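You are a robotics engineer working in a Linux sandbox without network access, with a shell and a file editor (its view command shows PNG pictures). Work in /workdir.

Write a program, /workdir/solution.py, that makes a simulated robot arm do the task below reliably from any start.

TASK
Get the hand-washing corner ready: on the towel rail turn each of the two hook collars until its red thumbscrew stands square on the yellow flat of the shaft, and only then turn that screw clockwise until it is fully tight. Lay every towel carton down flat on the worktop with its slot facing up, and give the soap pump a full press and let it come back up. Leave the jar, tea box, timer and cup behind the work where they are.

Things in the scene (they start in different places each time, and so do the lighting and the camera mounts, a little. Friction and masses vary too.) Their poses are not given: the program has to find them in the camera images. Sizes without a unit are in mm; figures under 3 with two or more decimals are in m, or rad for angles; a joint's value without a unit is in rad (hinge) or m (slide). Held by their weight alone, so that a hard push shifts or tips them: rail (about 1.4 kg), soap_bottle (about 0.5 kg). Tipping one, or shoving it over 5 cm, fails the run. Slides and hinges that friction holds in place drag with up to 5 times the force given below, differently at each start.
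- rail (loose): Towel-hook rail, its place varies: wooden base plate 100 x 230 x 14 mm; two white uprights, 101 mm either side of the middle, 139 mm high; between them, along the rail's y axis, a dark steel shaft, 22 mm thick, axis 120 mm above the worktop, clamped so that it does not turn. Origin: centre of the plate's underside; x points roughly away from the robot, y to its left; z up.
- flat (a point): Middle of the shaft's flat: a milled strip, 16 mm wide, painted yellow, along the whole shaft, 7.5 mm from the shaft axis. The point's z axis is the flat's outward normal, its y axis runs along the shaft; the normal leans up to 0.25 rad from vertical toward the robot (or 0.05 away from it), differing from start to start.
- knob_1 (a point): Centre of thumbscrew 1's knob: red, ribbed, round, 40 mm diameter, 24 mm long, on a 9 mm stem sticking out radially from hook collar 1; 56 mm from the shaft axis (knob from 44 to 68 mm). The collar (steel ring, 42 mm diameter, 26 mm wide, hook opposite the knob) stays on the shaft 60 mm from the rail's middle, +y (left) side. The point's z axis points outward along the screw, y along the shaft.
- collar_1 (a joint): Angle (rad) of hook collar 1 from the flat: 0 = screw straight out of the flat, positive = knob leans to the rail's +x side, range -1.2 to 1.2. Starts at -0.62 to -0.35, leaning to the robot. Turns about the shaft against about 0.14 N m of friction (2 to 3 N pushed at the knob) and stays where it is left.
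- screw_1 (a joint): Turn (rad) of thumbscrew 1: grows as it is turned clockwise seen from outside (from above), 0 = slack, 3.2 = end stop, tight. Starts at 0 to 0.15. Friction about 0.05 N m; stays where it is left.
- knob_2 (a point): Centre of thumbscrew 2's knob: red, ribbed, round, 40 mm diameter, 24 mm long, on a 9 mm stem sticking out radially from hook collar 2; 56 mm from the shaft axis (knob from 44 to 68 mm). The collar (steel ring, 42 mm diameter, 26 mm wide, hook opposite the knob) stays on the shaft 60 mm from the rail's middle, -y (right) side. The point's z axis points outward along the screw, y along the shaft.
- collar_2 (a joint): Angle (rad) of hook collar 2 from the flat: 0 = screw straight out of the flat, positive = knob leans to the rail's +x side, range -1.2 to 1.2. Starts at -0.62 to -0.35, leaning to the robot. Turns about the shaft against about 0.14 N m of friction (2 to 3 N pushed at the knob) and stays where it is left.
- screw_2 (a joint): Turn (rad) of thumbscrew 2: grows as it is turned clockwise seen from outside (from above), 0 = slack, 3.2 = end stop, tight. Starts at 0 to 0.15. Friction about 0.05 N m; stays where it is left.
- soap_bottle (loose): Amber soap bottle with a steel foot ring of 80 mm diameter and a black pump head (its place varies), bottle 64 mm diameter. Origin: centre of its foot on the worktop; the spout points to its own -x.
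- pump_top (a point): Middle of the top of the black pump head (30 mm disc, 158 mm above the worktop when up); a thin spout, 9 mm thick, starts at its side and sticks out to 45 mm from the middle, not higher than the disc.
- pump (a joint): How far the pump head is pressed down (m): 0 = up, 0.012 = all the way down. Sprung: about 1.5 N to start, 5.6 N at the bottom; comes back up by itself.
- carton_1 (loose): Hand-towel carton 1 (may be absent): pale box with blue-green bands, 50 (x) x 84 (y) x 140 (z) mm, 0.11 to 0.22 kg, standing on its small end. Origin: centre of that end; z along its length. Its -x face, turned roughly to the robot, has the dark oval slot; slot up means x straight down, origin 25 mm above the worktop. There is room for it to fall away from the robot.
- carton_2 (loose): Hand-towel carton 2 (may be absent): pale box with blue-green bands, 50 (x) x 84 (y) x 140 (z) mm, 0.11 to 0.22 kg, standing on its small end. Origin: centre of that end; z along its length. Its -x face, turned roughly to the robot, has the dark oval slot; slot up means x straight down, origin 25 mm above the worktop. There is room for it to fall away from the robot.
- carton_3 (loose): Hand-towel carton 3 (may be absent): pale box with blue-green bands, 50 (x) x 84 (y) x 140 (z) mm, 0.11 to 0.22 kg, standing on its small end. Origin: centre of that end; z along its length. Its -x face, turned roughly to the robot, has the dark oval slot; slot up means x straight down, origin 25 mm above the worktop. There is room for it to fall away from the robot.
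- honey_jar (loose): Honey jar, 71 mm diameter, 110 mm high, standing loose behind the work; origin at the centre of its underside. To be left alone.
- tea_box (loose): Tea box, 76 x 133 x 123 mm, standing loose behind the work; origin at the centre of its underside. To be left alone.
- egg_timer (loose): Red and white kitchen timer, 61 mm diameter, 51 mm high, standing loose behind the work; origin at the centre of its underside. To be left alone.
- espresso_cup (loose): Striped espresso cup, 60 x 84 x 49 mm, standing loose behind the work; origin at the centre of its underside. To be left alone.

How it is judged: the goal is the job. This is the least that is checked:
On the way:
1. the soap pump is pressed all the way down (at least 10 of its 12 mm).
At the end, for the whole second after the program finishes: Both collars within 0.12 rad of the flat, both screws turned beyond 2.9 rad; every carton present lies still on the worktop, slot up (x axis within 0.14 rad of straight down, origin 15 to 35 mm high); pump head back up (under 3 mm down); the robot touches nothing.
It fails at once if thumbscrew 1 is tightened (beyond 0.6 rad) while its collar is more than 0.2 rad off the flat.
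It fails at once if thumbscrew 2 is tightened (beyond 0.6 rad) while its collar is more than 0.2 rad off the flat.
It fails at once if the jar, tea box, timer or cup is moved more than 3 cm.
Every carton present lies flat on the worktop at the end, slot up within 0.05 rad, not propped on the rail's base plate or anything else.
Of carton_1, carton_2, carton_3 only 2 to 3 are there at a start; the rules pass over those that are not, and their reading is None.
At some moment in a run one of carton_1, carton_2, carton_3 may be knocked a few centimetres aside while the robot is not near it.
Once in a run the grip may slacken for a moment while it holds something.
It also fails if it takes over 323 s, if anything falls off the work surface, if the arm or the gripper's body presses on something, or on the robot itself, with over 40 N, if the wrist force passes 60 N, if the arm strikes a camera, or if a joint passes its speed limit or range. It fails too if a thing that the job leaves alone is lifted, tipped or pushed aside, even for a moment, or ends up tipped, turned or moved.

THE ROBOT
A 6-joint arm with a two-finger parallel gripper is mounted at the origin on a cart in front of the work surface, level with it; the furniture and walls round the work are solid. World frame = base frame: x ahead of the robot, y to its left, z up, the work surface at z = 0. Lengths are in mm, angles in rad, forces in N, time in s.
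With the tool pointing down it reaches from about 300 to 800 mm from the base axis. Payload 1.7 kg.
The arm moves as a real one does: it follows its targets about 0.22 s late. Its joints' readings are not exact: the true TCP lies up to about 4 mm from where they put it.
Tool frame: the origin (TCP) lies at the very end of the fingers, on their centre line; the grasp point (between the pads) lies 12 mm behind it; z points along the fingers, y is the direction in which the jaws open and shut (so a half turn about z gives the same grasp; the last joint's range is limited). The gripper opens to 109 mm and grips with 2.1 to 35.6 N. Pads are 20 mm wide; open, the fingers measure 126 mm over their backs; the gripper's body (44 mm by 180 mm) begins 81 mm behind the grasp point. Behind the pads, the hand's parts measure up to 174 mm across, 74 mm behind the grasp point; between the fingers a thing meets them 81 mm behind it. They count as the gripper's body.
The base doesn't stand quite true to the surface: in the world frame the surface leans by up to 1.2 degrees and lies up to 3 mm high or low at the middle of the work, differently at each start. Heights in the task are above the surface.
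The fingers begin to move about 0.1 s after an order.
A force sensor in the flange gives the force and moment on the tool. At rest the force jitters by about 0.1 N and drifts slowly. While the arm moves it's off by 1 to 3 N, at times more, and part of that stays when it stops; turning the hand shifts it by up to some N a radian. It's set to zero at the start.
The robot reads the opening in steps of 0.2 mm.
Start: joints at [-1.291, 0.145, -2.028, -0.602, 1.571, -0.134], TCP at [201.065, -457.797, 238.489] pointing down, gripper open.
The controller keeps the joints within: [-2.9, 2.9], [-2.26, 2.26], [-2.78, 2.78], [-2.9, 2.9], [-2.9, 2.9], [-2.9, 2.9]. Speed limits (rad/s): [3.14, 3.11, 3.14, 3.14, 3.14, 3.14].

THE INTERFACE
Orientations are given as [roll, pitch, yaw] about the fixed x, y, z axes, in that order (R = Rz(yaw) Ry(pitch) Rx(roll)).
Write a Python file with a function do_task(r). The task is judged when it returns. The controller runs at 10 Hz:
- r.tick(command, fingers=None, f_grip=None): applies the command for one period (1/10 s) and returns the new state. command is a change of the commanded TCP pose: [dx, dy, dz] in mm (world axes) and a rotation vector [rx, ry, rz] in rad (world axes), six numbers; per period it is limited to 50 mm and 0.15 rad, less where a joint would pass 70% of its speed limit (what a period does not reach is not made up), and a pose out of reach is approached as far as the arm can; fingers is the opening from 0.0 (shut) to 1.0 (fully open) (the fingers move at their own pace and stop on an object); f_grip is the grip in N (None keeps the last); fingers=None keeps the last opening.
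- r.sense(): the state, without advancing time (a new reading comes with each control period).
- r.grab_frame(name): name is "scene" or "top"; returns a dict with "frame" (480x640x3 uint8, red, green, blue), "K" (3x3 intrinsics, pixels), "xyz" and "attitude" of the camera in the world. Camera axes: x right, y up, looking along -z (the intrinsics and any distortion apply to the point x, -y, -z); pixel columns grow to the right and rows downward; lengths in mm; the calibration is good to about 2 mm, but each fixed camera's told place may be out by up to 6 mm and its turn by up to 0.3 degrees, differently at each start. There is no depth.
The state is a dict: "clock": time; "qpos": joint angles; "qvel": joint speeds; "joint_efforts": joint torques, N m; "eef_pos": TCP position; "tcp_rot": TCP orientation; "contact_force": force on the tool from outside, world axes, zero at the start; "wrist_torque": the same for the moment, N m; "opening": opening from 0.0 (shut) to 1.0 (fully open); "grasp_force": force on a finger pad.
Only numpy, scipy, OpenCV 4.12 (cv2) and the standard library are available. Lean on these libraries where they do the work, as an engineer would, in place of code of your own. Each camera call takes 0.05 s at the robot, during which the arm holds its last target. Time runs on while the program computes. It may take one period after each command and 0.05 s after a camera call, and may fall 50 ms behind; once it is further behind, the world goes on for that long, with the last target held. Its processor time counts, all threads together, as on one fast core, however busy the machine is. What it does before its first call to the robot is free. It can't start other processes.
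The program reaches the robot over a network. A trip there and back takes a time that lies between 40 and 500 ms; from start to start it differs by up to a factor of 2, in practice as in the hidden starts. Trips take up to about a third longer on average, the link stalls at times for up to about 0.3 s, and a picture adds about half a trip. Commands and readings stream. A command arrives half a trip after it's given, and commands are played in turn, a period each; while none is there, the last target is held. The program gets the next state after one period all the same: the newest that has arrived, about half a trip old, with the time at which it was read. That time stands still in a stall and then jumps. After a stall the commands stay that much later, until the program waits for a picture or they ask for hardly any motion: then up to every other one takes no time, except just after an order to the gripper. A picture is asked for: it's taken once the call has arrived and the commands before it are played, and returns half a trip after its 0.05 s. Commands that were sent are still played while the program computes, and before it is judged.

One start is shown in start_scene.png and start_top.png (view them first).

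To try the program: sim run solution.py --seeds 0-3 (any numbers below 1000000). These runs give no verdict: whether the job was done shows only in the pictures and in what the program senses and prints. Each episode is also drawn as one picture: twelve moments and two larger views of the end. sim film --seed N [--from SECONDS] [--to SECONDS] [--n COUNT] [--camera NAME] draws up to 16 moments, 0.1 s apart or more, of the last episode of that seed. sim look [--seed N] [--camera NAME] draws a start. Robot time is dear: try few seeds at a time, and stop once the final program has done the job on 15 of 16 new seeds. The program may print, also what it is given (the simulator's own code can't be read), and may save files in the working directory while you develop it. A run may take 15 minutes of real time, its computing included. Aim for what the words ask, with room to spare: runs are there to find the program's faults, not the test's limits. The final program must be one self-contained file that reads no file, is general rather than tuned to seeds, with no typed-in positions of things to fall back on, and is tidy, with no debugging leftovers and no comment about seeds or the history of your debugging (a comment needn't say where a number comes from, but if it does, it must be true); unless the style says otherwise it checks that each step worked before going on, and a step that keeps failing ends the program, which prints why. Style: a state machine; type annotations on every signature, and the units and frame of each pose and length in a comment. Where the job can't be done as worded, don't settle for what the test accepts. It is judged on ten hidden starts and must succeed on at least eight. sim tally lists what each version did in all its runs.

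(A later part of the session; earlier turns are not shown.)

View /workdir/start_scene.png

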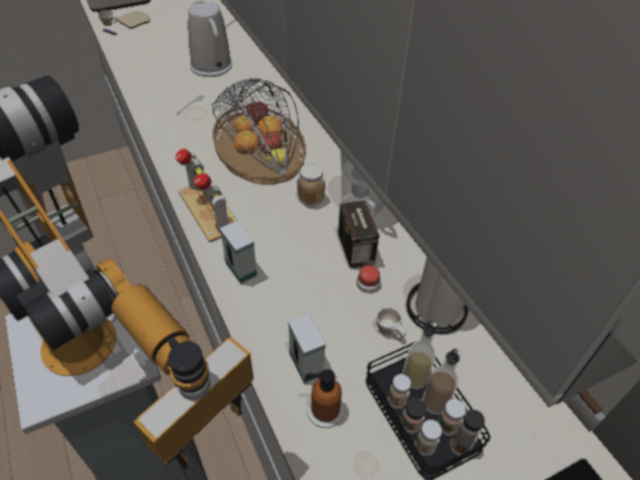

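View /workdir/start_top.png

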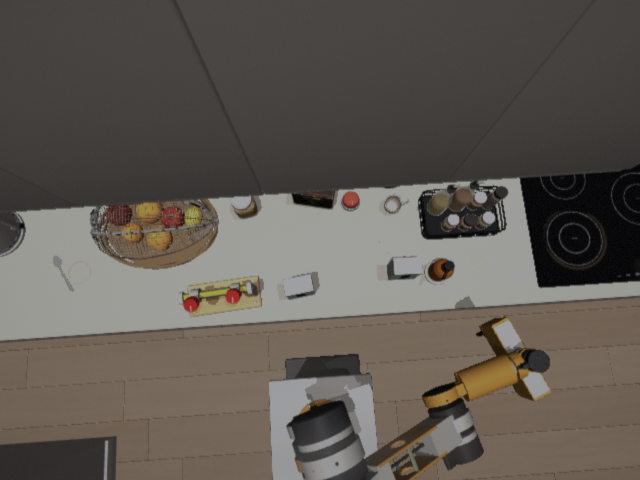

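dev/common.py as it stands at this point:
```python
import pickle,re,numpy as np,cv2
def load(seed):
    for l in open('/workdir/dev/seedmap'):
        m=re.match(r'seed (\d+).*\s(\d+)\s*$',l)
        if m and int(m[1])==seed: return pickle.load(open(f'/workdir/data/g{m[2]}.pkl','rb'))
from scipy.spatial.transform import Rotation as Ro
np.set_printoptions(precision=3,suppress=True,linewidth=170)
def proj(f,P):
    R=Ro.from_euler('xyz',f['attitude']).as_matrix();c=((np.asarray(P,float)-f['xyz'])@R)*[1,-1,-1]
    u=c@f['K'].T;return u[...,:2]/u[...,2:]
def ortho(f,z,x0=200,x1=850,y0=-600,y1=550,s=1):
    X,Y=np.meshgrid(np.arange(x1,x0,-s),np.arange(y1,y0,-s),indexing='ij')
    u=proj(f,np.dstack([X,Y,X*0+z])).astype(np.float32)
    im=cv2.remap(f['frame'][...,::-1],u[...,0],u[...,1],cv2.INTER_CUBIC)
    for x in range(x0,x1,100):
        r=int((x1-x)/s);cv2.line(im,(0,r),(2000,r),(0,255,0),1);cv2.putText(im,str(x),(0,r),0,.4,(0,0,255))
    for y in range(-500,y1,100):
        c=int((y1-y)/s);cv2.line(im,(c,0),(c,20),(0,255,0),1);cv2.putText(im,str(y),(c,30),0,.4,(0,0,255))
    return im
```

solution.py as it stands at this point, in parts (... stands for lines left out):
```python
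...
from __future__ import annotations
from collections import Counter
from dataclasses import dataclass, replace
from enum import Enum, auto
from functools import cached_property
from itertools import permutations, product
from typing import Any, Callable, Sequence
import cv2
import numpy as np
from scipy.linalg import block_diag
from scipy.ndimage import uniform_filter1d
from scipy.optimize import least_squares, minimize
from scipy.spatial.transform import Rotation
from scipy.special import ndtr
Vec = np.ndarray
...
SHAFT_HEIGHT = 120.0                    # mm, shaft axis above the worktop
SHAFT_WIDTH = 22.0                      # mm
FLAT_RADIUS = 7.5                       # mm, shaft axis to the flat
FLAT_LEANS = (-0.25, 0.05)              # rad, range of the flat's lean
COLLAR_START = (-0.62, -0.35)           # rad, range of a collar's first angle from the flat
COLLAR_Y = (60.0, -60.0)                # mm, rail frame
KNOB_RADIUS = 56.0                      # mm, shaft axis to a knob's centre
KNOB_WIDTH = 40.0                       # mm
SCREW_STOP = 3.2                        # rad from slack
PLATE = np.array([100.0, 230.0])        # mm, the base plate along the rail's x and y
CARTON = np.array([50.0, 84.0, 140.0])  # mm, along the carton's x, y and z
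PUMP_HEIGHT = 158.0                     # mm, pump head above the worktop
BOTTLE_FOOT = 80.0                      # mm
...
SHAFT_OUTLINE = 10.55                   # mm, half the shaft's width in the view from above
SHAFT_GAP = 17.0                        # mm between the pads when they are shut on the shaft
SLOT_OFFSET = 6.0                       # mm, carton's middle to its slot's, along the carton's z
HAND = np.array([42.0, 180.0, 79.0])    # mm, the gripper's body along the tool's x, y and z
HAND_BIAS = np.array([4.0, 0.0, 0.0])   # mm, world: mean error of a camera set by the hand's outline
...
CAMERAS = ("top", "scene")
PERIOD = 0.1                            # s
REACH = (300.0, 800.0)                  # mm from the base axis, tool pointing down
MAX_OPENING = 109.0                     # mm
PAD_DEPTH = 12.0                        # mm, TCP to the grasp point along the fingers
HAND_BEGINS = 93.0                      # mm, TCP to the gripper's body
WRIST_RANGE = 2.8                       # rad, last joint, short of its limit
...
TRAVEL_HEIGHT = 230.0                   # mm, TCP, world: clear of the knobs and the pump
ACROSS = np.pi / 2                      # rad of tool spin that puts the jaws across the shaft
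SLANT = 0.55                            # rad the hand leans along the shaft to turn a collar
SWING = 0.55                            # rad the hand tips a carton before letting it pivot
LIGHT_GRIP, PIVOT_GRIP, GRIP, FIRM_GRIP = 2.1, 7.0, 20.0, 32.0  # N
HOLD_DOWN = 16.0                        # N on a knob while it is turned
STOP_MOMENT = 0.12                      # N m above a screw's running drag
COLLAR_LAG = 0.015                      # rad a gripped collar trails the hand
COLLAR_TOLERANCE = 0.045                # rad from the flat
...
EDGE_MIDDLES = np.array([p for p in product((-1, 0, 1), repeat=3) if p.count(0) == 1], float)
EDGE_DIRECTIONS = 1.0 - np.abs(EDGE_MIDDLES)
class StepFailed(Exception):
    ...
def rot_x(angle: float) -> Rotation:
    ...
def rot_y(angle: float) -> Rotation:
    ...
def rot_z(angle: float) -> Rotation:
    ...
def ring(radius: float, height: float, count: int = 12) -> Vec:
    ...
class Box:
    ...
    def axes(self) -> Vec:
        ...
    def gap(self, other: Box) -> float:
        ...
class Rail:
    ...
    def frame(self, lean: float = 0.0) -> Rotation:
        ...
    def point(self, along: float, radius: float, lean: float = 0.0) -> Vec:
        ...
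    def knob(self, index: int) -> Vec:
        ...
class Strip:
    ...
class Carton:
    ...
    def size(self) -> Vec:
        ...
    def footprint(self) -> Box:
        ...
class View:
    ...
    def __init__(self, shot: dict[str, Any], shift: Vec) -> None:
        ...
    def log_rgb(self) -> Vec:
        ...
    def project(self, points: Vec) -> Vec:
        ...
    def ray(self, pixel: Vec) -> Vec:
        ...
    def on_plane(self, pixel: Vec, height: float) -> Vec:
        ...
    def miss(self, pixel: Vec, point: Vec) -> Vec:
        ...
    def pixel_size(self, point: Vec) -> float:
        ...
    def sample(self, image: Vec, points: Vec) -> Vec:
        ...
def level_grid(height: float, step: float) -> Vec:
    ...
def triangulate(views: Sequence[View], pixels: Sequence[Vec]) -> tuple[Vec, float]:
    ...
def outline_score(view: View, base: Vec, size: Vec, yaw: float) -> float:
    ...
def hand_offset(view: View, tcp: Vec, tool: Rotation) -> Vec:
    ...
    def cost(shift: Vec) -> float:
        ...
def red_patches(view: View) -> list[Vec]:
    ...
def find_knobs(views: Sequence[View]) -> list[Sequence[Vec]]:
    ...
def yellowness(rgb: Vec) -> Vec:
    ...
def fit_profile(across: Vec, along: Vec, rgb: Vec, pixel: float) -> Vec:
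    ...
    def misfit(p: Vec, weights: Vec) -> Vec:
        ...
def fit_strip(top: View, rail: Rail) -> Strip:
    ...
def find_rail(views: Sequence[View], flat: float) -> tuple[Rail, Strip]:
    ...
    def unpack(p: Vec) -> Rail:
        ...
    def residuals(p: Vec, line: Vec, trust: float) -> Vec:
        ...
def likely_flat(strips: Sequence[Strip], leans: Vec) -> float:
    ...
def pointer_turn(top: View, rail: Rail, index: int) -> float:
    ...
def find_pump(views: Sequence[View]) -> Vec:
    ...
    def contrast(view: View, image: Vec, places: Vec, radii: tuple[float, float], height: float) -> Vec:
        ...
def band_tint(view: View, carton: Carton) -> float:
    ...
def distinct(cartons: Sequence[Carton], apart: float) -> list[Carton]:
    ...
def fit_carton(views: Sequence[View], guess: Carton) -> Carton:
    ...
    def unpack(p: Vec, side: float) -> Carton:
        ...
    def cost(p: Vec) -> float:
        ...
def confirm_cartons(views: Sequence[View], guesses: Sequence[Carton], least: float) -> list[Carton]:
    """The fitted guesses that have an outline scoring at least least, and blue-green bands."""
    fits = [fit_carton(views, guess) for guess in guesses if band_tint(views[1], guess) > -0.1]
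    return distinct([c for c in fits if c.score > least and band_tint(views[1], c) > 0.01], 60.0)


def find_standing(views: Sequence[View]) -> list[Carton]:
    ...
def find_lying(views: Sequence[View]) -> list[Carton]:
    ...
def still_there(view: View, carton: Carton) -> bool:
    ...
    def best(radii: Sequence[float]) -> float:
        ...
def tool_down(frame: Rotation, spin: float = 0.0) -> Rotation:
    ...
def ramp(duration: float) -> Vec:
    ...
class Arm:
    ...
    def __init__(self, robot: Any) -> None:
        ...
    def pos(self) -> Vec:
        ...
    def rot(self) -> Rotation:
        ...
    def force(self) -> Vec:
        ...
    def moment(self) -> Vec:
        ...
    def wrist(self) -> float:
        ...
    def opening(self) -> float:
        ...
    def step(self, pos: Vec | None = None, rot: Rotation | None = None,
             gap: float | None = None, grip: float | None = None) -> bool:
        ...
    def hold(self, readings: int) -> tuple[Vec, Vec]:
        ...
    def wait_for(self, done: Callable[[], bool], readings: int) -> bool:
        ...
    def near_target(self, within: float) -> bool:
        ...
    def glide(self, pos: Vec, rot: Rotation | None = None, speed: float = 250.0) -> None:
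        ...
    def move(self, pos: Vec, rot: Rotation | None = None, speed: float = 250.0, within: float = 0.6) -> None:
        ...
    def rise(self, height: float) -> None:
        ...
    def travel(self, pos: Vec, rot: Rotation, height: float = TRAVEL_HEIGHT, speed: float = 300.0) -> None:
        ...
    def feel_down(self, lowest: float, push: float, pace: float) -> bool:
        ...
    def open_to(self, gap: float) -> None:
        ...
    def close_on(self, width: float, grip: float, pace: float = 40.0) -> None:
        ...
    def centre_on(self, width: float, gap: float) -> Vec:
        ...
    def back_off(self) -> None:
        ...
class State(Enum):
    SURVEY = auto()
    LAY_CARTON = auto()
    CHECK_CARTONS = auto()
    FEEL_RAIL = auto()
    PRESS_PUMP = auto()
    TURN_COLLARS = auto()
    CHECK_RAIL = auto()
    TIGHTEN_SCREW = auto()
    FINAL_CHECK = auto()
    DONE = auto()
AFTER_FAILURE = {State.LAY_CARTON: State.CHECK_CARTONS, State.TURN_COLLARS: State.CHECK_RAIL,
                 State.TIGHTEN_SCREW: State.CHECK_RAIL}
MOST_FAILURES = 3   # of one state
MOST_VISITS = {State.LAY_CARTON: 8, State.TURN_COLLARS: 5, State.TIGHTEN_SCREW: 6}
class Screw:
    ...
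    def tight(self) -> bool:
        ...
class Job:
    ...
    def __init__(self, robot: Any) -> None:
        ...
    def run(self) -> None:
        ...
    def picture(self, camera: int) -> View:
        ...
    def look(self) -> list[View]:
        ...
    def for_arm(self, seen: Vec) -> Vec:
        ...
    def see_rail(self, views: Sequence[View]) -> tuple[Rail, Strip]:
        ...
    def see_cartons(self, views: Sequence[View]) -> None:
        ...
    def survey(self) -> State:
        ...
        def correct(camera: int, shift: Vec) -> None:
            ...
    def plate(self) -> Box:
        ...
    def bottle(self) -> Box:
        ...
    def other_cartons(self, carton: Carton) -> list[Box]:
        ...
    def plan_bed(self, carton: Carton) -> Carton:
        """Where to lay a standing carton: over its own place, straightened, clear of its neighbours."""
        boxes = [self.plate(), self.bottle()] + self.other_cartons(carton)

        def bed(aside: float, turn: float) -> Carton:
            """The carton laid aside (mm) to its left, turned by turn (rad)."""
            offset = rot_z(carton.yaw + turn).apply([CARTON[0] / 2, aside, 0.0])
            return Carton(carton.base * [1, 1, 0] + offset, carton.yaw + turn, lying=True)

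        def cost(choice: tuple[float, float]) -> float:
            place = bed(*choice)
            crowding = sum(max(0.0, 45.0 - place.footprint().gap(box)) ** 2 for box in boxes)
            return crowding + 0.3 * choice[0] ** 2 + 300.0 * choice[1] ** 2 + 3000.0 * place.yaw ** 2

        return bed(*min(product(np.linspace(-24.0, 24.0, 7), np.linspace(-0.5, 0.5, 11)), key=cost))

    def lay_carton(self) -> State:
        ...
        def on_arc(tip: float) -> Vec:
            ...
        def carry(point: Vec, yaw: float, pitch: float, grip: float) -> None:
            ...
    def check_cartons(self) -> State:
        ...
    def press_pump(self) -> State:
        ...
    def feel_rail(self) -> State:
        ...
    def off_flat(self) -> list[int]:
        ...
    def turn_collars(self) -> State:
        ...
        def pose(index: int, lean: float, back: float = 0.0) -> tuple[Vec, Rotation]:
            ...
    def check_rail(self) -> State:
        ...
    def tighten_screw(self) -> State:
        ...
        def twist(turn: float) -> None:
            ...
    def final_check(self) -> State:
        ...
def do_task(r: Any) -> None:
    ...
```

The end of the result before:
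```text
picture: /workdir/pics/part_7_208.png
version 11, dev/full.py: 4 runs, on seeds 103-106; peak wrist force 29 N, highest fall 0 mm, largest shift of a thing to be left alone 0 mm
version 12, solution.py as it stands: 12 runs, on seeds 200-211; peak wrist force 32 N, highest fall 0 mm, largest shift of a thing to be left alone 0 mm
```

```bash
cd /workdir; cat solution.py dev/wrap.py > dev/short.py; cat >> dev/short.py <<'E'
def fr(self):
    self.arm.hold(30); self.look(); return State.DONE
Job.feel_rail=fr
E
sim run dev/short.py --seeds 208 | sed 's/np.float64//g'
```

View /workdir/pics/part_7_208.png

```text
seed 208: ran (34.69 s, 2.0 s of it while the program computed)
  peaks (forces smoothed over 0.04 s; joint_speed as a share of its limit): {'wrist_N': 16.83, 'joint_speed': 0.54}
  printed:
    0 survey F 0.0 q3 0 rail [461.76 308.23 120.  ] 0.150 off [-0.28 -0.28] flat -0.100 felt [0. 0. 0.] [0.07, 0.07]0.0788[([432.0, -131.0, -7.0], (0.07), 0.6, False), ([468.0, -281.0, -8.0], (-0.14), 0.6, False), ([433.0, 46.0, -3.0], (0.08), 0.6, False)]
    9 lay_carton F 15.0 q3 -2.2 
    16 lay_carton F 16.0 q3 -2.52 
    24 lay_carton F 19.0 q3 -2.59 
    28 check_cartons F 4.0 q3 -2.3 [([469.0, 48.0, -9.0], (-0.03), 0.58, True), ([504.0, -282.0, -12.0], (-0.05), 0.55, True)]
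    Done: 2 cartons lie slot up; pump pressed and released; collars [-0.29 -0.28] rad from the flat (lean -0.100); screws at [0.07, 0.07] rad, end stops felt: [False, False].
    id 309553
seed 208 drawn, picture: /workdir/pics/film_46_208.png
1 run
```

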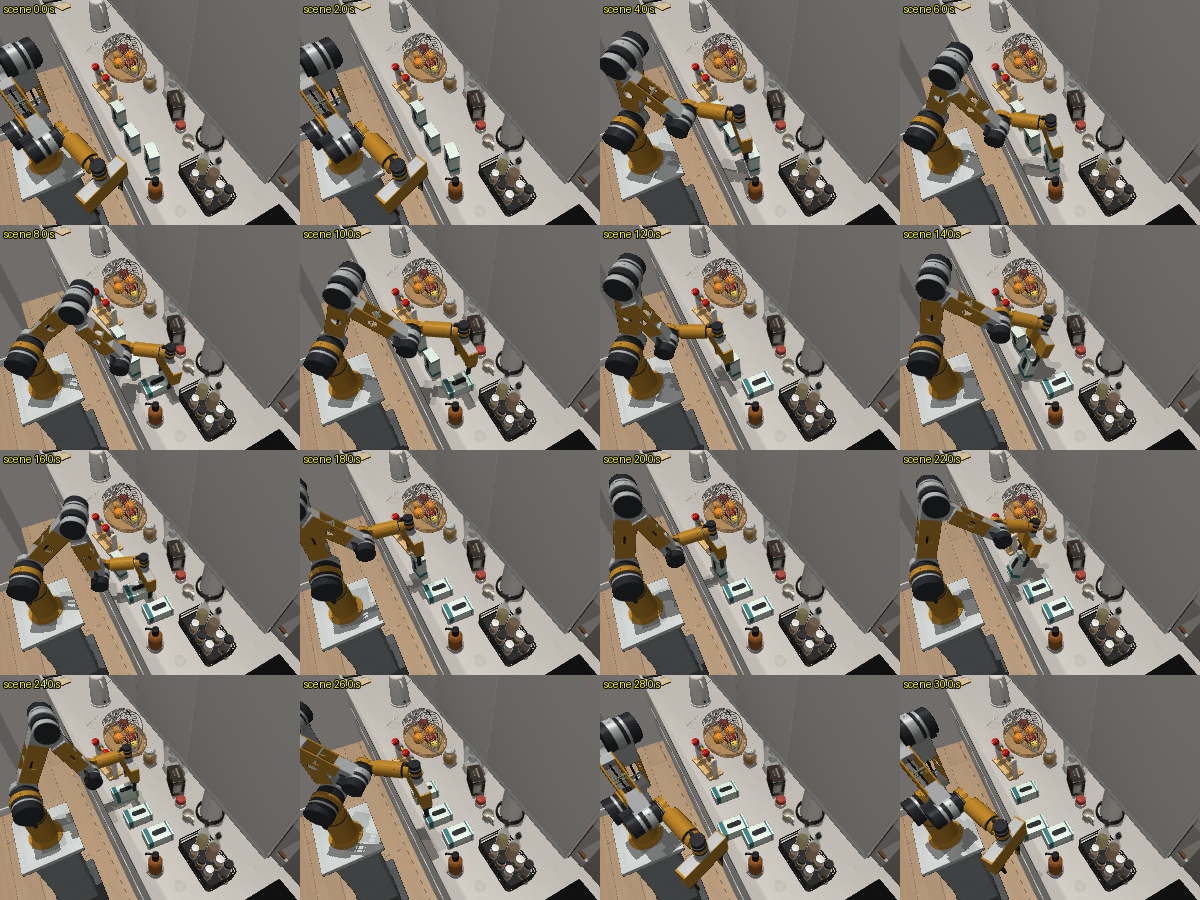

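```bash
cd /workdir/dev; cat > ly2.py <<'E'
import sys;sys.path.insert(0,'..')
import pickle,cv2,glob,numpy as np
import solution as s
from solution import *
def cc(views,guesses,least):
    for g in guesses:
        c=fit_carton(views,g)
        print('   ',g.base.round(),[round(band_tint(v,g),3) for v in views],c.base.round(),round(c.score,2),[round(band_tint(v,c),3) for v in views])
    return []
s.confirm_cartons=cc
for f in sorted(glob.glob('../data/r*.pkl')):
    T,S=pickle.load(open(f,'rb'));print(f)
    a,b=S[-2:]
    find_lying([View(a[2],a[3]),View(b[2],b[3])])
E
python3 ly2.py
```

```text
../data/r244771.pkl
    [ 548. -243.    0.] [0.132, 0.124] [ 549. -244.   -6.] 0.49 [0.144, 0.119]
    [ 493. -129.    0.] [0.16, 0.12] [ 492. -130.   -5.] 0.46 [0.128, 0.128]
    [ 732. -283.    0.] [0.001, -0.002] [ 728. -284.    1.] 0.23 [-0.001, -0.004]
    [693. 167.   0.] [-0.001, 0.001] [740. 175.  -4.] 0.27 [-0.038, -0.052]
    [ 492. -248.    0.] [-0.002, 0.062] [ 516. -244.    0.] 0.33 [-0.006, 0.077]
    [698. 584.   0.] [-0.328, -0.578] [693. 586.  -4.] 0.32 [-0.401, -0.691]
../data/r248747.pkl
    [ 711. -572.    0.] [-0.113, -0.011] [ 657. -541.    3.] 0.47 [-0.128, -0.1]
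    [684. 212.   0.] [-0.0, -0.118] [711. 248. -13.] 0.26 [-0.143, -0.27]
    [ 464. -276.    0.] [0.107, 0.121] [ 461. -274.    4.] 0.58 [0.06, 0.095]
    [ 462. -112.    0.] [0.092, 0.137] [ 459. -112.    5.] 0.56 [0.074, 0.096]
    [401.  29.   0.] [0.091, 0.133] [397.  29.   0.] 0.57 [0.059, 0.102]
    [655. 437.   0.] [-0.484, -0.565] [660. 436.   6.] 0.35 [-0.481, -0.518]
    [716. 341.   0.] [-0.177, -0.361] [721. 340.  -0.] 0.27 [-0.116, -0.334]
    [691. 584.   0.] [-0.321, -0.645] [688. 584.   0.] 0.32 [-0.316, -0.675]
    [591. 452.   0.] [-0.385, -0.419] [588. 455.   8.] 0.27 [-0.381, -0.352]
../data/r262208.pkl
    [ 514. -258.    0.] [0.125, 0.114] [ 512. -256.    3.] 0.53 [0.08, 0.12]
    [ 478. -108.    0.] [0.103, 0.13] [ 476. -109.    5.] 0.51 [0.092, 0.115]
    [466.  35.   0.] [0.11, 0.137] [464.  36.   2.] 0.52 [0.106, 0.129]
    [ 239. -535.    0.] [-0.517, -0.145] [ 248. -537.   -4.] 0.14 [-0.386, -0.148]
    [ 706. -572.    0.] [-0.102, -0.083] [ 702. -566.   -1.] 0.32 [-0.098, -0.109]
    [412.  25.   0.] [-0.008, 0.029] [402.  32.  -0.] 0.3 [-0.005, 0.041]
    [685. 583.   0.] [-0.313, -0.68] [681. 584.  -4.] 0.35 [-0.352, -0.713]
../data/r268840.pkl
    [494.  33.   0.] [0.093, 0.117] [495.  34.  -6.] 0.55 [0.086, 0.089]
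    [ 457. -309.    0.] [0.093, 0.097] [ 456. -310.   -4.] 0.54 [0.082, 0.088]
    [ 450. -111.    0.] [0.114, 0.135] [ 452. -110.   -6.] 0.51 [0.143, 0.137]
    [ 714. -569.    0.] [-0.105, -0.091] [ 702. -565.    6.] 0.32 [-0.064, -0.106]
    [690. 585.   0.] [-0.322, -0.621] [685. 594.   1.] 0.33 [-0.311, -0.659]
    [668. 417.   0.] [-0.267, -0.458] [672. 414.  -5.] 0.33 [-0.214, -0.452]
    [590. 454.   0.] [-0.325, -0.345] [594. 456.  -5.] 0.28 [-0.354, -0.349]
../data/r268852.pkl
    [ 494. -288.    0.] [0.117, 0.126] [ 491. -287.    3.] 0.6 [0.083, 0.104]
    [ 714. -574.    0.] [-0.097, -0.068] [ 716. -572.    4.] 0.22 [-0.096, -0.084]
    [475.  36.   0.] [0.114, 0.198] [473.  39.   2.] 0.48 [0.108, 0.192]
    [456. -50.   0.] [0.132, 0.137] [455. -46.  -3.] 0.56 [0.12, 0.121]
    [691. 583.   0.] [-0.272, -0.739] [694. 585.   1.] 0.32 [-0.237, -0.72]
    [593. 449.   0.] [-0.351, -0.355] [594. 448.  10.] 0.27 [-0.379, -0.373]
    [409. 167.   0.] [-0.006, -0.003] [398. 175.  -6.] 0.29 [-0.071, -0.08]
../data/r280034.pkl
    [ 656. -584.    0.] [-0.049, -0.013] [ 653. -582.    5.] 0.43 [-0.065, -0.019]
    [ 542. -270.    0.] [0.077, 0.196] [ 539. -270.   -1.] 0.55 [0.057, 0.173]
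    [682. 181.   0.] [0.001, -0.07] [677. 196.   4.] 0.25 [-0.039, -0.223]
    [ 465. -266.    0.] [0.006, 0.004] [ 467. -260.   -1.] 0.17 [0.006, 0.03]
    [ 486. -126.    0.] [0.087, 0.201] [ 483. -127.   -1.] 0.52 [0.077, 0.127]
    [ 715. -575.    0.] [-0.076, -0.175] [ 671. -563.    5.] 0.41 [-0.073, -0.095]
    [598. 449.   0.] [-0.274, -0.321] [598. 449.   5.] 0.27 [-0.302, -0.34]
../data/r284141.pkl
    [676. 214.   0.] [-0.002, -0.221] [677. 224.  -5.] 0.18 [-0.001, -0.24]
    [ 638. -567.    0.] [-0.014, -0.049] [ 626. -562.   -3.] 0.48 [-0.105, -0.03]
    [ 518. -130.    0.] [0.107, 0.151] [ 517. -130.   -4.] 0.57 [0.088, 0.121]
    [495.  34.   0.] [0.096, 0.196] [491.  36.  -4.] 0.53 [0.09, 0.114]
    [ 728. -274.    0.] [0.0, -0.002] [ 727. -272.    2.] 0.2 [0.001, -0.004]
    [692. 584.   0.] [-0.265, -0.635] [688. 586.  -2.] 0.32 [-0.374, -0.715]
    [586. 459.   0.] [-0.313, -0.376] [587. 459.   7.] 0.28 [-0.338, -0.402]
    [440.  27.   0.] [-0.0, 0.04] [465.  18.  -0.] 0.25 [0.004, 0.093]
../data/r288959.pkl
    [ 717. -571.    0.] [-0.113, -0.092] [ 710. -541.  -18.] 0.37 [-0.143, -0.196]
    [ 658. -260.    0.] [0.0, -0.001] [ 649. -266.   -3.] 0.14 [0.002, -0.002]
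    [504.  56.   0.] [0.094, 0.122] [504.  59.  -5.] 0.52 [0.105, 0.107]
    [ 504. -261.    0.] [0.098, 0.105] [ 503. -261.   -3.] 0.56 [0.085, 0.091]
    [442. -67.   0.] [0.122, 0.148] [440. -66.  -1.] 0.54 [0.084, 0.096]
    [700. 584.   0.] [-0.287, -0.597] [702. 586.   3.] 0.32 [-0.196, -0.545]
    [598. 459.   0.] [-0.306, -0.439] [603. 461.   5.] 0.29 [-0.387, -0.395]
../data/r295727.pkl
    [ 717. -574.    0.] [-0.106, -0.091] [ 685. -542.   -5.] 0.44 [-0.112, -0.108]
    [699. 586.   0.] [-0.295, -0.507] [695. 587.  -2.] 0.31 [-0.318, -0.569]
    [482.  40.   0.] [0.078, 0.07] [480.  41.  -5.] 0.55 [0.084, 0.068]
    [ 441. -254.    0.] [0.086, 0.065] [ 442. -254.   -5.] 0.56 [0.102, 0.071]
    [ 651. -251.    0.] [-0.002, -0.009] [ 649. -243.    1.] 0.1 [-0.001, -0.009]
    [597. 459.   0.] [-0.395, -0.317] [599. 463.   0.] 0.27 [-0.37, -0.353]
../data/r296266.pkl
    [678. 177.   0.] [-0.002, -0.047] [700. 204.  -4.] 0.28 [-0.005, -0.169]
    [ 496. -119.    0.] [0.101, 0.165] [ 498. -120.   -7.] 0.52 [0.137, 0.157]
    [ 489. -285.    0.] [0.135, 0.157] [ 488. -287.  -11.] 0.54 [0.115, 0.126]
    [413.  64.   0.] [0.135, 0.159] [411.  65.  -5.] 0.57 [0.124, 0.124]
    [ 716. -573.    0.] [-0.086, -0.11] [ 716. -569.    4.] 0.22 [-0.093, -0.114]
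    [702. 588.   0.] [-0.276, -0.743] [704. 583.  -5.] 0.33 [-0.237, -0.683]
    [676. 421.   0.] [-0.307, -0.527] [669. 426.  -2.] 0.33 [-0.409, -0.478]
../data/r301030.pkl
    [581. -98.   0.] [0.125, 0.166] [581. -98.  -7.] 0.56 [0.116, 0.158]
    [464.  50.   0.] [0.112, 0.178] [467.  50.  -6.] 0.56 [0.139, 0.222]
    [ 455. -280.    0.] [0.117, 0.163] [ 454. -282.  -12.] 0.55 [0.109, 0.127]
    [ 708. -567.    0.] [-0.091, -0.155] [ 668. -551.    4.] 0.43 [-0.069, -0.137]
    [690. 198.   0.] [0.003, -0.043] [697. 201.   3.] 0.23 [0.003, -0.085]
    [668. 425.   0.] [-0.351, -0.455] [669. 426.   4.] 0.35 [-0.343, -0.46]
    [ 649. -254.    0.] [0.003, -0.007] [ 646. -253.    4.] 0.16 [0.003, -0.01]
../data/r309553.pkl
    [ 704. -570.    0.] [-0.117, -0.119] [ 682. -565.    7.] 0.35 [-0.127, -0.136]
    [684. 205.   0.] [-0.006, -0.08] [703. 268.   5.] 0.29 [-0.301, -0.39]
    [ 503. -280.    0.] [0.105, 0.14] [ 504. -282.  -12.] 0.55 [0.116, 0.147]
    [ 412. -185.    0.] [0.092, -0.037] [ 410. -188.   -6.] 0.5 [0.093, -0.066]
    [ 401. -430.    0.] [-0.007, -0.007] [ 399. -428.    0.] 0.18 [-0.006, -0.008]
    [470.  46.   0.] [0.076, 0.15] [469.  48.  -9.] 0.58 [0.096, 0.114]
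    [ 672. -256.    0.] [-0.006, -0.058] [ 705. -250.    4.] 0.23 [-0.009, -0.199]
    [598. 453.   0.] [-0.38, -0.369] [599. 454.   5.] 0.3 [-0.43, -0.371]
    [ 360. -186.    0.] [-0.117, -0.205] [ 390. -192.   -3.] 0.31 [-0.007, -0.025]
```

```bash
cd /workdir; cp solution.py dev/v12.py; python3 - <<'E'
s=open('solution.py').read()
def rep(a,b):
    global s
    assert s.count(a)==1,a
    s=s.replace(a,b)
rep('''    fits = [fit_carton(views, guess) for guess in guesses if band_tint(views[1], guess) > -0.1]
    return distinct([c for c in fits if c.score > least and band_tint(views[1], c) > 0.01], 60.0)
''','''    def tint(carton: Carton) -> float:
        """The hand can hide a band from the slanting view; a lying carton shows both from above."""
        return max(band_tint(view, carton) for view in (views[:1] if carton.lying else views))

    fits = [fit_carton(views, guess) for guess in guesses if tint(guess) > -0.08]
    return distinct([carton for carton in fits if carton.score > least and tint(carton) > 0.015], 60.0)
''')
rep('''        """Where to lay a standing carton: over its own place, straightened, clear of its neighbours."""
        boxes = [self.plate(), self.bottle()] + self.other_cartons(carton)
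''','''        """Where to lay a standing carton: near its own place, straightened, clear of its neighbours."""
        boxes = [self.plate(), self.bottle()] + self.other_cartons(carton)
        # In line with the rail and the bottle, a knock has room both to the edge and to the things behind.
        ahead = np.clip((self.rail.centre[0] + self.pump[0]) / 2 - carton.base[0], -30.0, 40.0)  # mm
''')
rep("apply([CARTON[0] / 2, aside, 0.0])","apply([CARTON[0] / 2 + ahead, aside, 0.0])")
open('solution.py','w').write(s)
E
cd dev; cat > ly3.py <<'E'
import sys;sys.path.insert(0,'..')
import pickle,cv2,glob,numpy as np
from common import *
from solution import *
cv2.setNumThreads(1)
class R:
    def __init__(s,d):s.d=d
    def sense(s):return s.d['s']
    def grab_frame(s,n):return s.d[n]
for i in range(16):
    j=Job(R(load(i)));j.survey();o=[];V=j.look()
    n=len(j.standing),len(j.lying),len(find_standing(V))
    while j.standing:
        c=min(j.standing,key=lambda c:c.base[1]);b=j.plan_bed(c)
        o.append((int(c.base[0]),int(b.base[0]),round(min(b.footprint().gap(x) for x in [j.plate(),j.bottle()]+j.other_cartons(c))),[round(band_tint(v,c),2) for v in V]))
        j.standing=[x for x in j.standing if x is not c];j.lying.append(b)
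    print(i,n,o)
for f in sorted(glob.glob('../data/r*.pkl')):
    T,S=pickle.load(open(f,'rb'));o=[]
    for a,b in zip(S,S[1:]):
        if a[1]==0 and b[1]==1 and a[0]>1:
            V=[View(a[2],a[3]),View(b[2],b[3])];o.append((len(find_lying(V)),len(find_standing(V))))
    print(f,o)
E
python3 ly3.py
```

```text
0 (3, 0, 3) [(437, 463, 69, [0.08, 0.1]), (444, 463, 81, [0.06, 0.09]), (429, 463, 83, [0.06, 0.09])]
1 (3, 0, 3) [(435, 446, 47, [0.07, 0.11]), (441, 446, 62, [0.07, 0.1]), (461, 456, 72, [0.06, 0.11])]
2 (3, 0, 3) [(446, 459, 63, [0.07, 0.07]), (454, 459, 61, [0.05, 0.07]), (455, 459, 75, [0.03, 0.07])]
3 (3, 0, 3) [(466, 461, 64, [0.05, 0.06]), (450, 445, 73, [0.04, 0.07]), (446, 441, 73, [0.04, 0.07])]
4 (2, 0, 2) [(472, 474, 46, [0.05, 0.07]), (471, 474, 64, [0.06, 0.06])]
5 (3, 0, 3) [(438, 482, 61, [0.06, 0.06]), (449, 482, 66, [0.04, 0.06]), (473, 482, 77, [0.03, 0.06])]
6 (2, 0, 2) [(431, 451, 73, [0.02, 0.07]), (469, 464, 73, [0.03, 0.04])]
7 (3, 0, 3) [(427, 458, 71, [0.05, 0.04]), (458, 458, 70, [0.03, 0.03]), (440, 458, 70, [0.03, 0.04])]
8 (2, 0, 2) [(463, 460, 72, [0.04, 0.07]), (426, 460, 72, [0.05, 0.07])]
9 (3, 0, 3) [(463, 468, 61, [0.05, 0.09]), (459, 468, 59, [0.05, 0.09]), (464, 468, 73, [0.05, 0.08])]
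10 (3, 0, 3) [(464, 485, 48, [0.06, 0.09]), (459, 485, 63, [0.05, 0.08]), (460, 485, 77, [0.04, 0.08])]
11 (3, 0, 3) [(431, 454, 73, [0.06, 0.12]), (446, 454, 60, [0.05, 0.1]), (434, 454, 61, [0.05, 0.11])]
12 (3, 0, 3) [(430, 445, 48, [0.03, 0.08]), (445, 444, 74, [0.02, 0.08]), (457, 452, 74, [0.03, 0.05])]
13 (3, 0, 3) [(462, 485, 71, [0.05, 0.09]), (429, 485, 68, [0.04, 0.09]), (445, 485, 72, [0.04, 0.08])]
14 (3, 0, 3) [(463, 465, 52, [0.05, 0.07]), (450, 465, 60, [0.04, 0.07]), (454, 465, 61, [0.05, 0.06])]
15 (2, 0, 2) [(428, 474, 64, [0.01, 0.05]), (465, 474, 64, [0.02, 0.05])]
../data/r244771.pkl [(2, 0), (2, 0), (2, 0), (2, 0), (2, 0), (2, 0)]
../data/r248747.pkl [(3, 0), (3, 0), (3, 0), (3, 0), (3, 0), (3, 0)]
../data/r262208.pkl [(3, 0), (3, 0), (3, 0), (3, 0), (3, 0), (3, 0)]
../data/r268840.pkl [(3, 0), (3, 0), (3, 0), (3, 0), (3, 0), (3, 0)]
../data/r268852.pkl [(2, 0), (3, 0), (3, 1), (3, 0)]
../data/r280034.pkl [(2, 0), (2, 0), (2, 0), (2, 0), (2, 0), (2, 0)]
../data/r284141.pkl [(2, 1), (2, 0), (2, 0), (2, 0), (2, 0), (2, 0)]
../data/r288959.pkl [(3, 0), (3, 0), (3, 0), (3, 0), (3, 0), (3, 0)]
../data/r295727.pkl [(2, 0), (2, 0), (2, 0), (2, 0), (2, 0), (2, 0)]
../data/r296266.pkl [(3, 0), (3, 0), (3, 0), (3, 0), (3, 0)]
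../data/r301030.pkl [(2, 1), (3, 0), (3, 0), (3, 0), (3, 0), (3, 0), (3, 0)]
../data/r309553.pkl [(3, 0), (3, 0)]
```

```bash
cd /workdir; python3 - <<'E'
s=open('solution.py').read()
def rep(a,b):
    global s
    assert s.count(a)==1,a
    s=s.replace(a,b)
rep('''        # In line with the rail and the bottle, a knock has room both to the edge and to the things behind.
        ahead = np.clip((self.rail.centre[0] + self.pump[0]) / 2 - carton.base[0], -30.0, 40.0)  # mm
''','')
rep("near its own place","over its own place")
rep("CARTON[0] / 2 + ahead","CARTON[0] / 2")
open('solution.py','w').write(s)
E
cd dev; cat > ly4.py <<'E'
import sys;sys.path.insert(0,'..')
import pickle,numpy as np, solution as n, v12 as o
for f in ('268852','284141','301030'):
    T,S=pickle.load(open(f'../data/r{f}.pkl','rb'))
    for a,b in zip(S,S[1:]):
        if a[1]==0 and b[1]==1 and a[0]>1:
            for m in (o,n):
                V=[m.View(a[2],a[3]),m.View(b[2],b[3])]
                for c in m.find_standing(V): print(f,round(a[0]),m.__name__,c.base.round(),round(c.score,2),[round(m.band_tint(v,c),3) for v in V],[l.base.round() for l in m.find_lying(V)])
E
python3 ly4.py
```

```text
268852 98 v12 [448. -63.   8.] 0.46 [0.165, 0.209] [array([ 491., -287.,    3.]), array([455., -46.,  -3.]), array([473.,  38.,   2.])]
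268852 98 solution [448. -63.   8.] 0.46 [0.165, 0.209] [array([ 491., -287.,    3.]), array([455., -46.,  -3.]), array([473.,  38.,   2.])]
284141 20 v12 [ 438. -113.   -6.] 0.42 [0.19, 0.113] [array([ 465., -112.,   -3.]), array([491.,  36.,  -3.])]
284141 20 solution [ 438. -113.   -6.] 0.42 [0.19, 0.113] [array([ 465., -112.,   -3.]), array([491.,  36.,  -3.])]
301030 17 v12 [431.  44.  -1.] 0.58 [0.033, 0.113] [array([581., -98.,  -7.]), array([ 453., -282.,  -11.])]
301030 17 solution [431.  44.  -1.] 0.58 [0.033, 0.113] [array([581., -98.,  -7.]), array([ 453., -282.,  -11.])]
```

```bash
cd /workdir; diff dev/v12.py solution.py; awk 'length>120' solution.py; sim run solution.py --seeds 300-303; sim run solution.py --seeds 304-307
```

```text
493,494c493,498
<     fits = [fit_carton(views, guess) for guess in guesses if band_tint(views[1], guess) > -0.1]
<     return distinct([c for c in fits if c.score > least and band_tint(views[1], c) > 0.01], 60.0)
---
>     def tint(carton: Carton) -> float:
>         """The hand can hide a band from the slanting view; a lying carton shows both from above."""
>         return max(band_tint(view, carton) for view in (views[:1] if carton.lying else views))
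> 
>     fits = [fit_carton(views, guess) for guess in guesses if tint(guess) > -0.08]
>     return distinct([carton for carton in fits if carton.score > least and tint(carton) > 0.015], 60.0)
seed 300: ran (160.68 s, 4.09 s of it while the program computed)
  peaks (forces smoothed over 0.04 s; joint_speed as a share of its limit): {'wrist_N': 28.25, 'joint_speed': 0.53}
  printed:
    Done: 3 cartons lie slot up; pump pressed and released; collars [-0.011 -0.011] rad from the flat (lean -0.048); screws at [3.3, 3.32] rad, end stops felt: [True, True].
seed 301: ran (151.62 s, 2.57 s of it while the program computed)
  peaks (forces smoothed over 0.04 s; joint_speed as a share of its limit): {'wrist_N': 23.51, 'joint_speed': 0.51}
  printed:
    Done: 2 cartons lie slot up; pump pressed and released; collars [-0.021 -0.006] rad from the flat (lean 0.019); screws at [3.2, 3.22] rad, end stops felt: [True, True].
seed 302: ran (156.19 s, 2.86 s of it while the program computed)
  peaks (forces smoothed over 0.04 s; joint_speed as a share of its limit): {'wrist_N': 23.84, 'joint_speed': 0.53}
  printed:
    Done: 2 cartons lie slot up; pump pressed and released; collars [-0.007 -0.013] rad from the flat (lean -0.056); screws at [3.21, 3.15] rad, end stops felt: [True, True].
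seed 303: ran (167.85 s, 2.87 s of it while the program computed)
  peaks (forces smoothed over 0.04 s; joint_speed as a share of its limit): {'wrist_N': 25.47, 'joint_speed': 0.54}
  printed:
    Done: 3 cartons lie slot up; pump pressed and released; collars [-0.026 -0.005] rad from the flat (lean -0.096); screws at [3.26, 3.17] rad, end stops felt: [True, True].
seed 300 drawn, picture: /workdir/pics/film_50_300.png
seed 301 drawn, picture: /workdir/pics/film_50_301.png
seed 302 drawn, picture: /workdir/pics/film_50_302.png
seed 303 drawn, picture: /workdir/pics/film_50_303.png
4 run
seed 304: ran (154.97 s, 2.76 s of it while the program computed)
  peaks (forces smoothed over 0.04 s; joint_speed as a share of its limit): {'wrist_N': 24.21, 'joint_speed': 0.54}
  printed:
    Done: 3 cartons lie slot up; pump pressed and released; collars [-0.015  0.005] rad from the flat (lean -0.068); screws at [3.21, 3.34] rad, end stops felt: [True, True].
seed 305: ran (162.03 s, 2.77 s of it while the program computed)
  peaks (forces smoothed over 0.04 s; joint_speed as a share of its limit): {'wrist_N': 23.5, 'joint_speed': 0.54}
  printed:
    Done: 2 cartons lie slot up; pump pressed and released; collars [-0.002  0.003] rad from the flat (lean 0.007); screws at [3.16, 3.29] rad, end stops felt: [True, True].
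seed 306: ran (160.27 s, 2.71 s of it while the program computed)
  peaks (forces smoothed over 0.04 s; joint_speed as a share of its limit): {'wrist_N': 25.42, 'joint_speed': 0.5}
  printed:
    Done: 2 cartons lie slot up; pump pressed and released; collars [-0.008 -0.001] rad from the flat (lean -0.036); screws at [3.23, 3.35] rad, end stops felt: [True, True].
seed 307: ran (158.8 s, 2.64 s of it while the program computed)
  peaks (forces smoothed over 0.04 s; joint_speed as a share of its limit): {'wrist_N': 18.23, 'joint_speed': 0.54}
  printed:
    Done: 2 cartons lie slot up; pump pressed and released; collars [-0.014 -0.012] rad from the flat (lean -0.172); screws at [3.25, 3.38] rad, end stops felt: [True, True].
seed 304 drawn, picture: /workdir/pics/film_54_304.png
seed 305 drawn, picture: /workdir/pics/film_54_305.png
seed 306 drawn, picture: /workdir/pics/film_54_306.png
seed 307 drawn, picture: /workdir/pics/film_54_307.png
4 run
```

```bash
cd /workdir; sim run solution.py --seeds 308-311; sim run solution.py --seeds 312-315; sim tally | tail -3
python3 - <<'E'
import cv2,glob,numpy as np
T=[]
for s in range(300,316):
    im=cv2.imread(glob.glob(f'pics/film_*_{s}.png')[0])
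    c=cv2.resize(im[675+170:675+320,130:470],None,fx=1.3,fy=1.3,interpolation=cv2.INTER_CUBIC)
    cv2.putText(c,str(s),(4,185),0,0.6,(0,0,255),2);T.append(c)
cv2.imwrite('dev/ends.png',np.vstack([np.hstack(T[i:i+4]) for i in range(0,16,4)]))
E
```

View /workdir/dev/ends.png

```text
seed 308: ran (163.34 s, 3.31 s of it while the program computed)
  peaks (forces smoothed over 0.04 s; joint_speed as a share of its limit): {'wrist_N': 29.22, 'joint_speed': 0.53}
  printed:
    Done: 3 cartons lie slot up; pump pressed and released; collars [-0.015 -0.015] rad from the flat (lean -0.181); screws at [3.27, 3.16] rad, end stops felt: [True, True].
seed 309: ran (155.72 s, 3.15 s of it while the program computed)
  peaks (forces smoothed over 0.04 s; joint_speed as a share of its limit): {'wrist_N': 25.48, 'joint_speed': 0.54}
  printed:
    Done: 3 cartons lie slot up; pump pressed and released; collars [-0.001  0.002] rad from the flat (lean -0.110); screws at [3.13, 3.26] rad, end stops felt: [True, True].
seed 310: ran (154.21 s, 3.81 s of it while the program computed)
  peaks (forces smoothed over 0.04 s; joint_speed as a share of its limit): {'wrist_N': 25.84, 'joint_speed': 0.51}
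  printed:
    Done: 2 cartons lie slot up; pump pressed and released; collars [0.    0.013] rad from the flat (lean -0.140); screws at [3.33, 3.22] rad, end stops felt: [True, True].
seed 311: ran (155.67 s, 2.87 s of it while the program computed)
  peaks (forces smoothed over 0.04 s; joint_speed as a share of its limit): {'wrist_N': 26.5, 'joint_speed': 0.53}
  printed:
    Done: 3 cartons lie slot up; pump pressed and released; collars [-0.001 -0.015] rad from the flat (lean -0.147); screws at [3.29, 3.21] rad, end stops felt: [True, True].
seed 308 drawn, picture: /workdir/pics/film_58_308.png
seed 309 drawn, picture: /workdir/pics/film_58_309.png
seed 310 drawn, picture: /workdir/pics/film_58_310.png
seed 311 drawn, picture: /workdir/pics/film_58_311.png
4 run
seed 312: ran (157.77 s, 2.27 s of it while the program computed)
  peaks (forces smoothed over 0.04 s; joint_speed as a share of its limit): {'wrist_N': 22.23, 'joint_speed': 0.54}
  printed:
    Done: 2 cartons lie slot up; pump pressed and released; collars [-0.009 -0.021] rad from the flat (lean -0.176); screws at [3.25, 3.13] rad, end stops felt: [True, True].
seed 313: ran (160.02 s, 2.7 s of it while the program computed)
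  peaks (forces smoothed over 0.04 s; joint_speed as a share of its limit): {'wrist_N': 19.52, 'joint_speed': 0.54}
  printed:
    Done: 2 cartons lie slot up; pump pressed and released; collars [-0.021  0.005] rad from the flat (lean -0.191); screws at [3.19, 3.13] rad, end stops felt: [True, True].
seed 314: ran (153.84 s, 2.5 s of it while the program computed)
  peaks (forces smoothed over 0.04 s; joint_speed as a share of its limit): {'wrist_N': 19.6, 'joint_speed': 0.53}
  printed:
    Done: 2 cartons lie slot up; pump pressed and released; collars [-0.006 -0.011] rad from the flat (lean -0.145); screws at [3.29, 3.24] rad, end stops felt: [True, True].
seed 315: ran (154.88 s, 2.96 s of it while the program computed)
  peaks (forces smoothed over 0.04 s; joint_speed as a share of its limit): {'wrist_N': 20.18, 'joint_speed': 0.54}
  printed:
    Done: 3 cartons lie slot up; pump pressed and released; collars [-0.005  0.   ] rad from the flat (lean 0.023); screws at [3.23, 3.34] rad, end stops felt: [True, True].
seed 312 drawn, picture: /workdir/pics/film_62_312.png
seed 313 drawn, picture: /workdir/pics/film_62_313.png
seed 314 drawn, picture: /workdir/pics/film_62_314.png
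seed 315 drawn, picture: /workdir/pics/film_62_315.png
4 run
version 12, solution.py: 12 runs, on seeds 200-211; peak wrist force 32 N, highest fall 0 mm, largest shift of a thing to be left alone 0 mm
version 13, dev/short.py: 1 runs, on seeds 208; peak wrist force 17 N, highest fall 0 mm, largest shift of a thing to be left alone 0 mm
version 14, solution.py as it stands: 16 runs, on seeds 300-315; peak wrist force 29 N, highest fall 0 mm, largest shift of a thing to be left alone 0 mm
```

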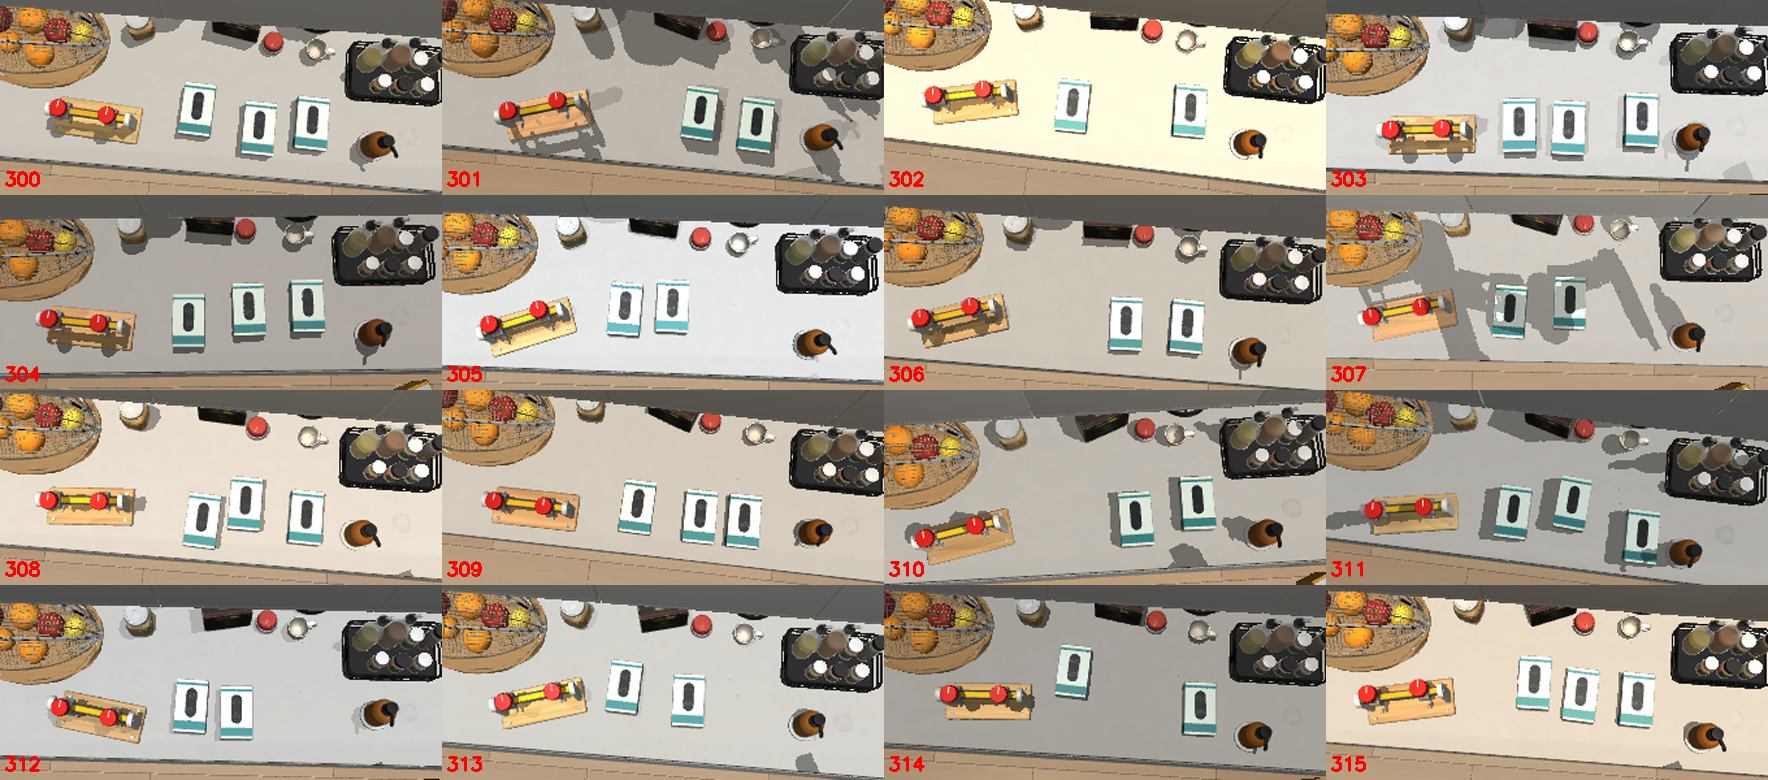

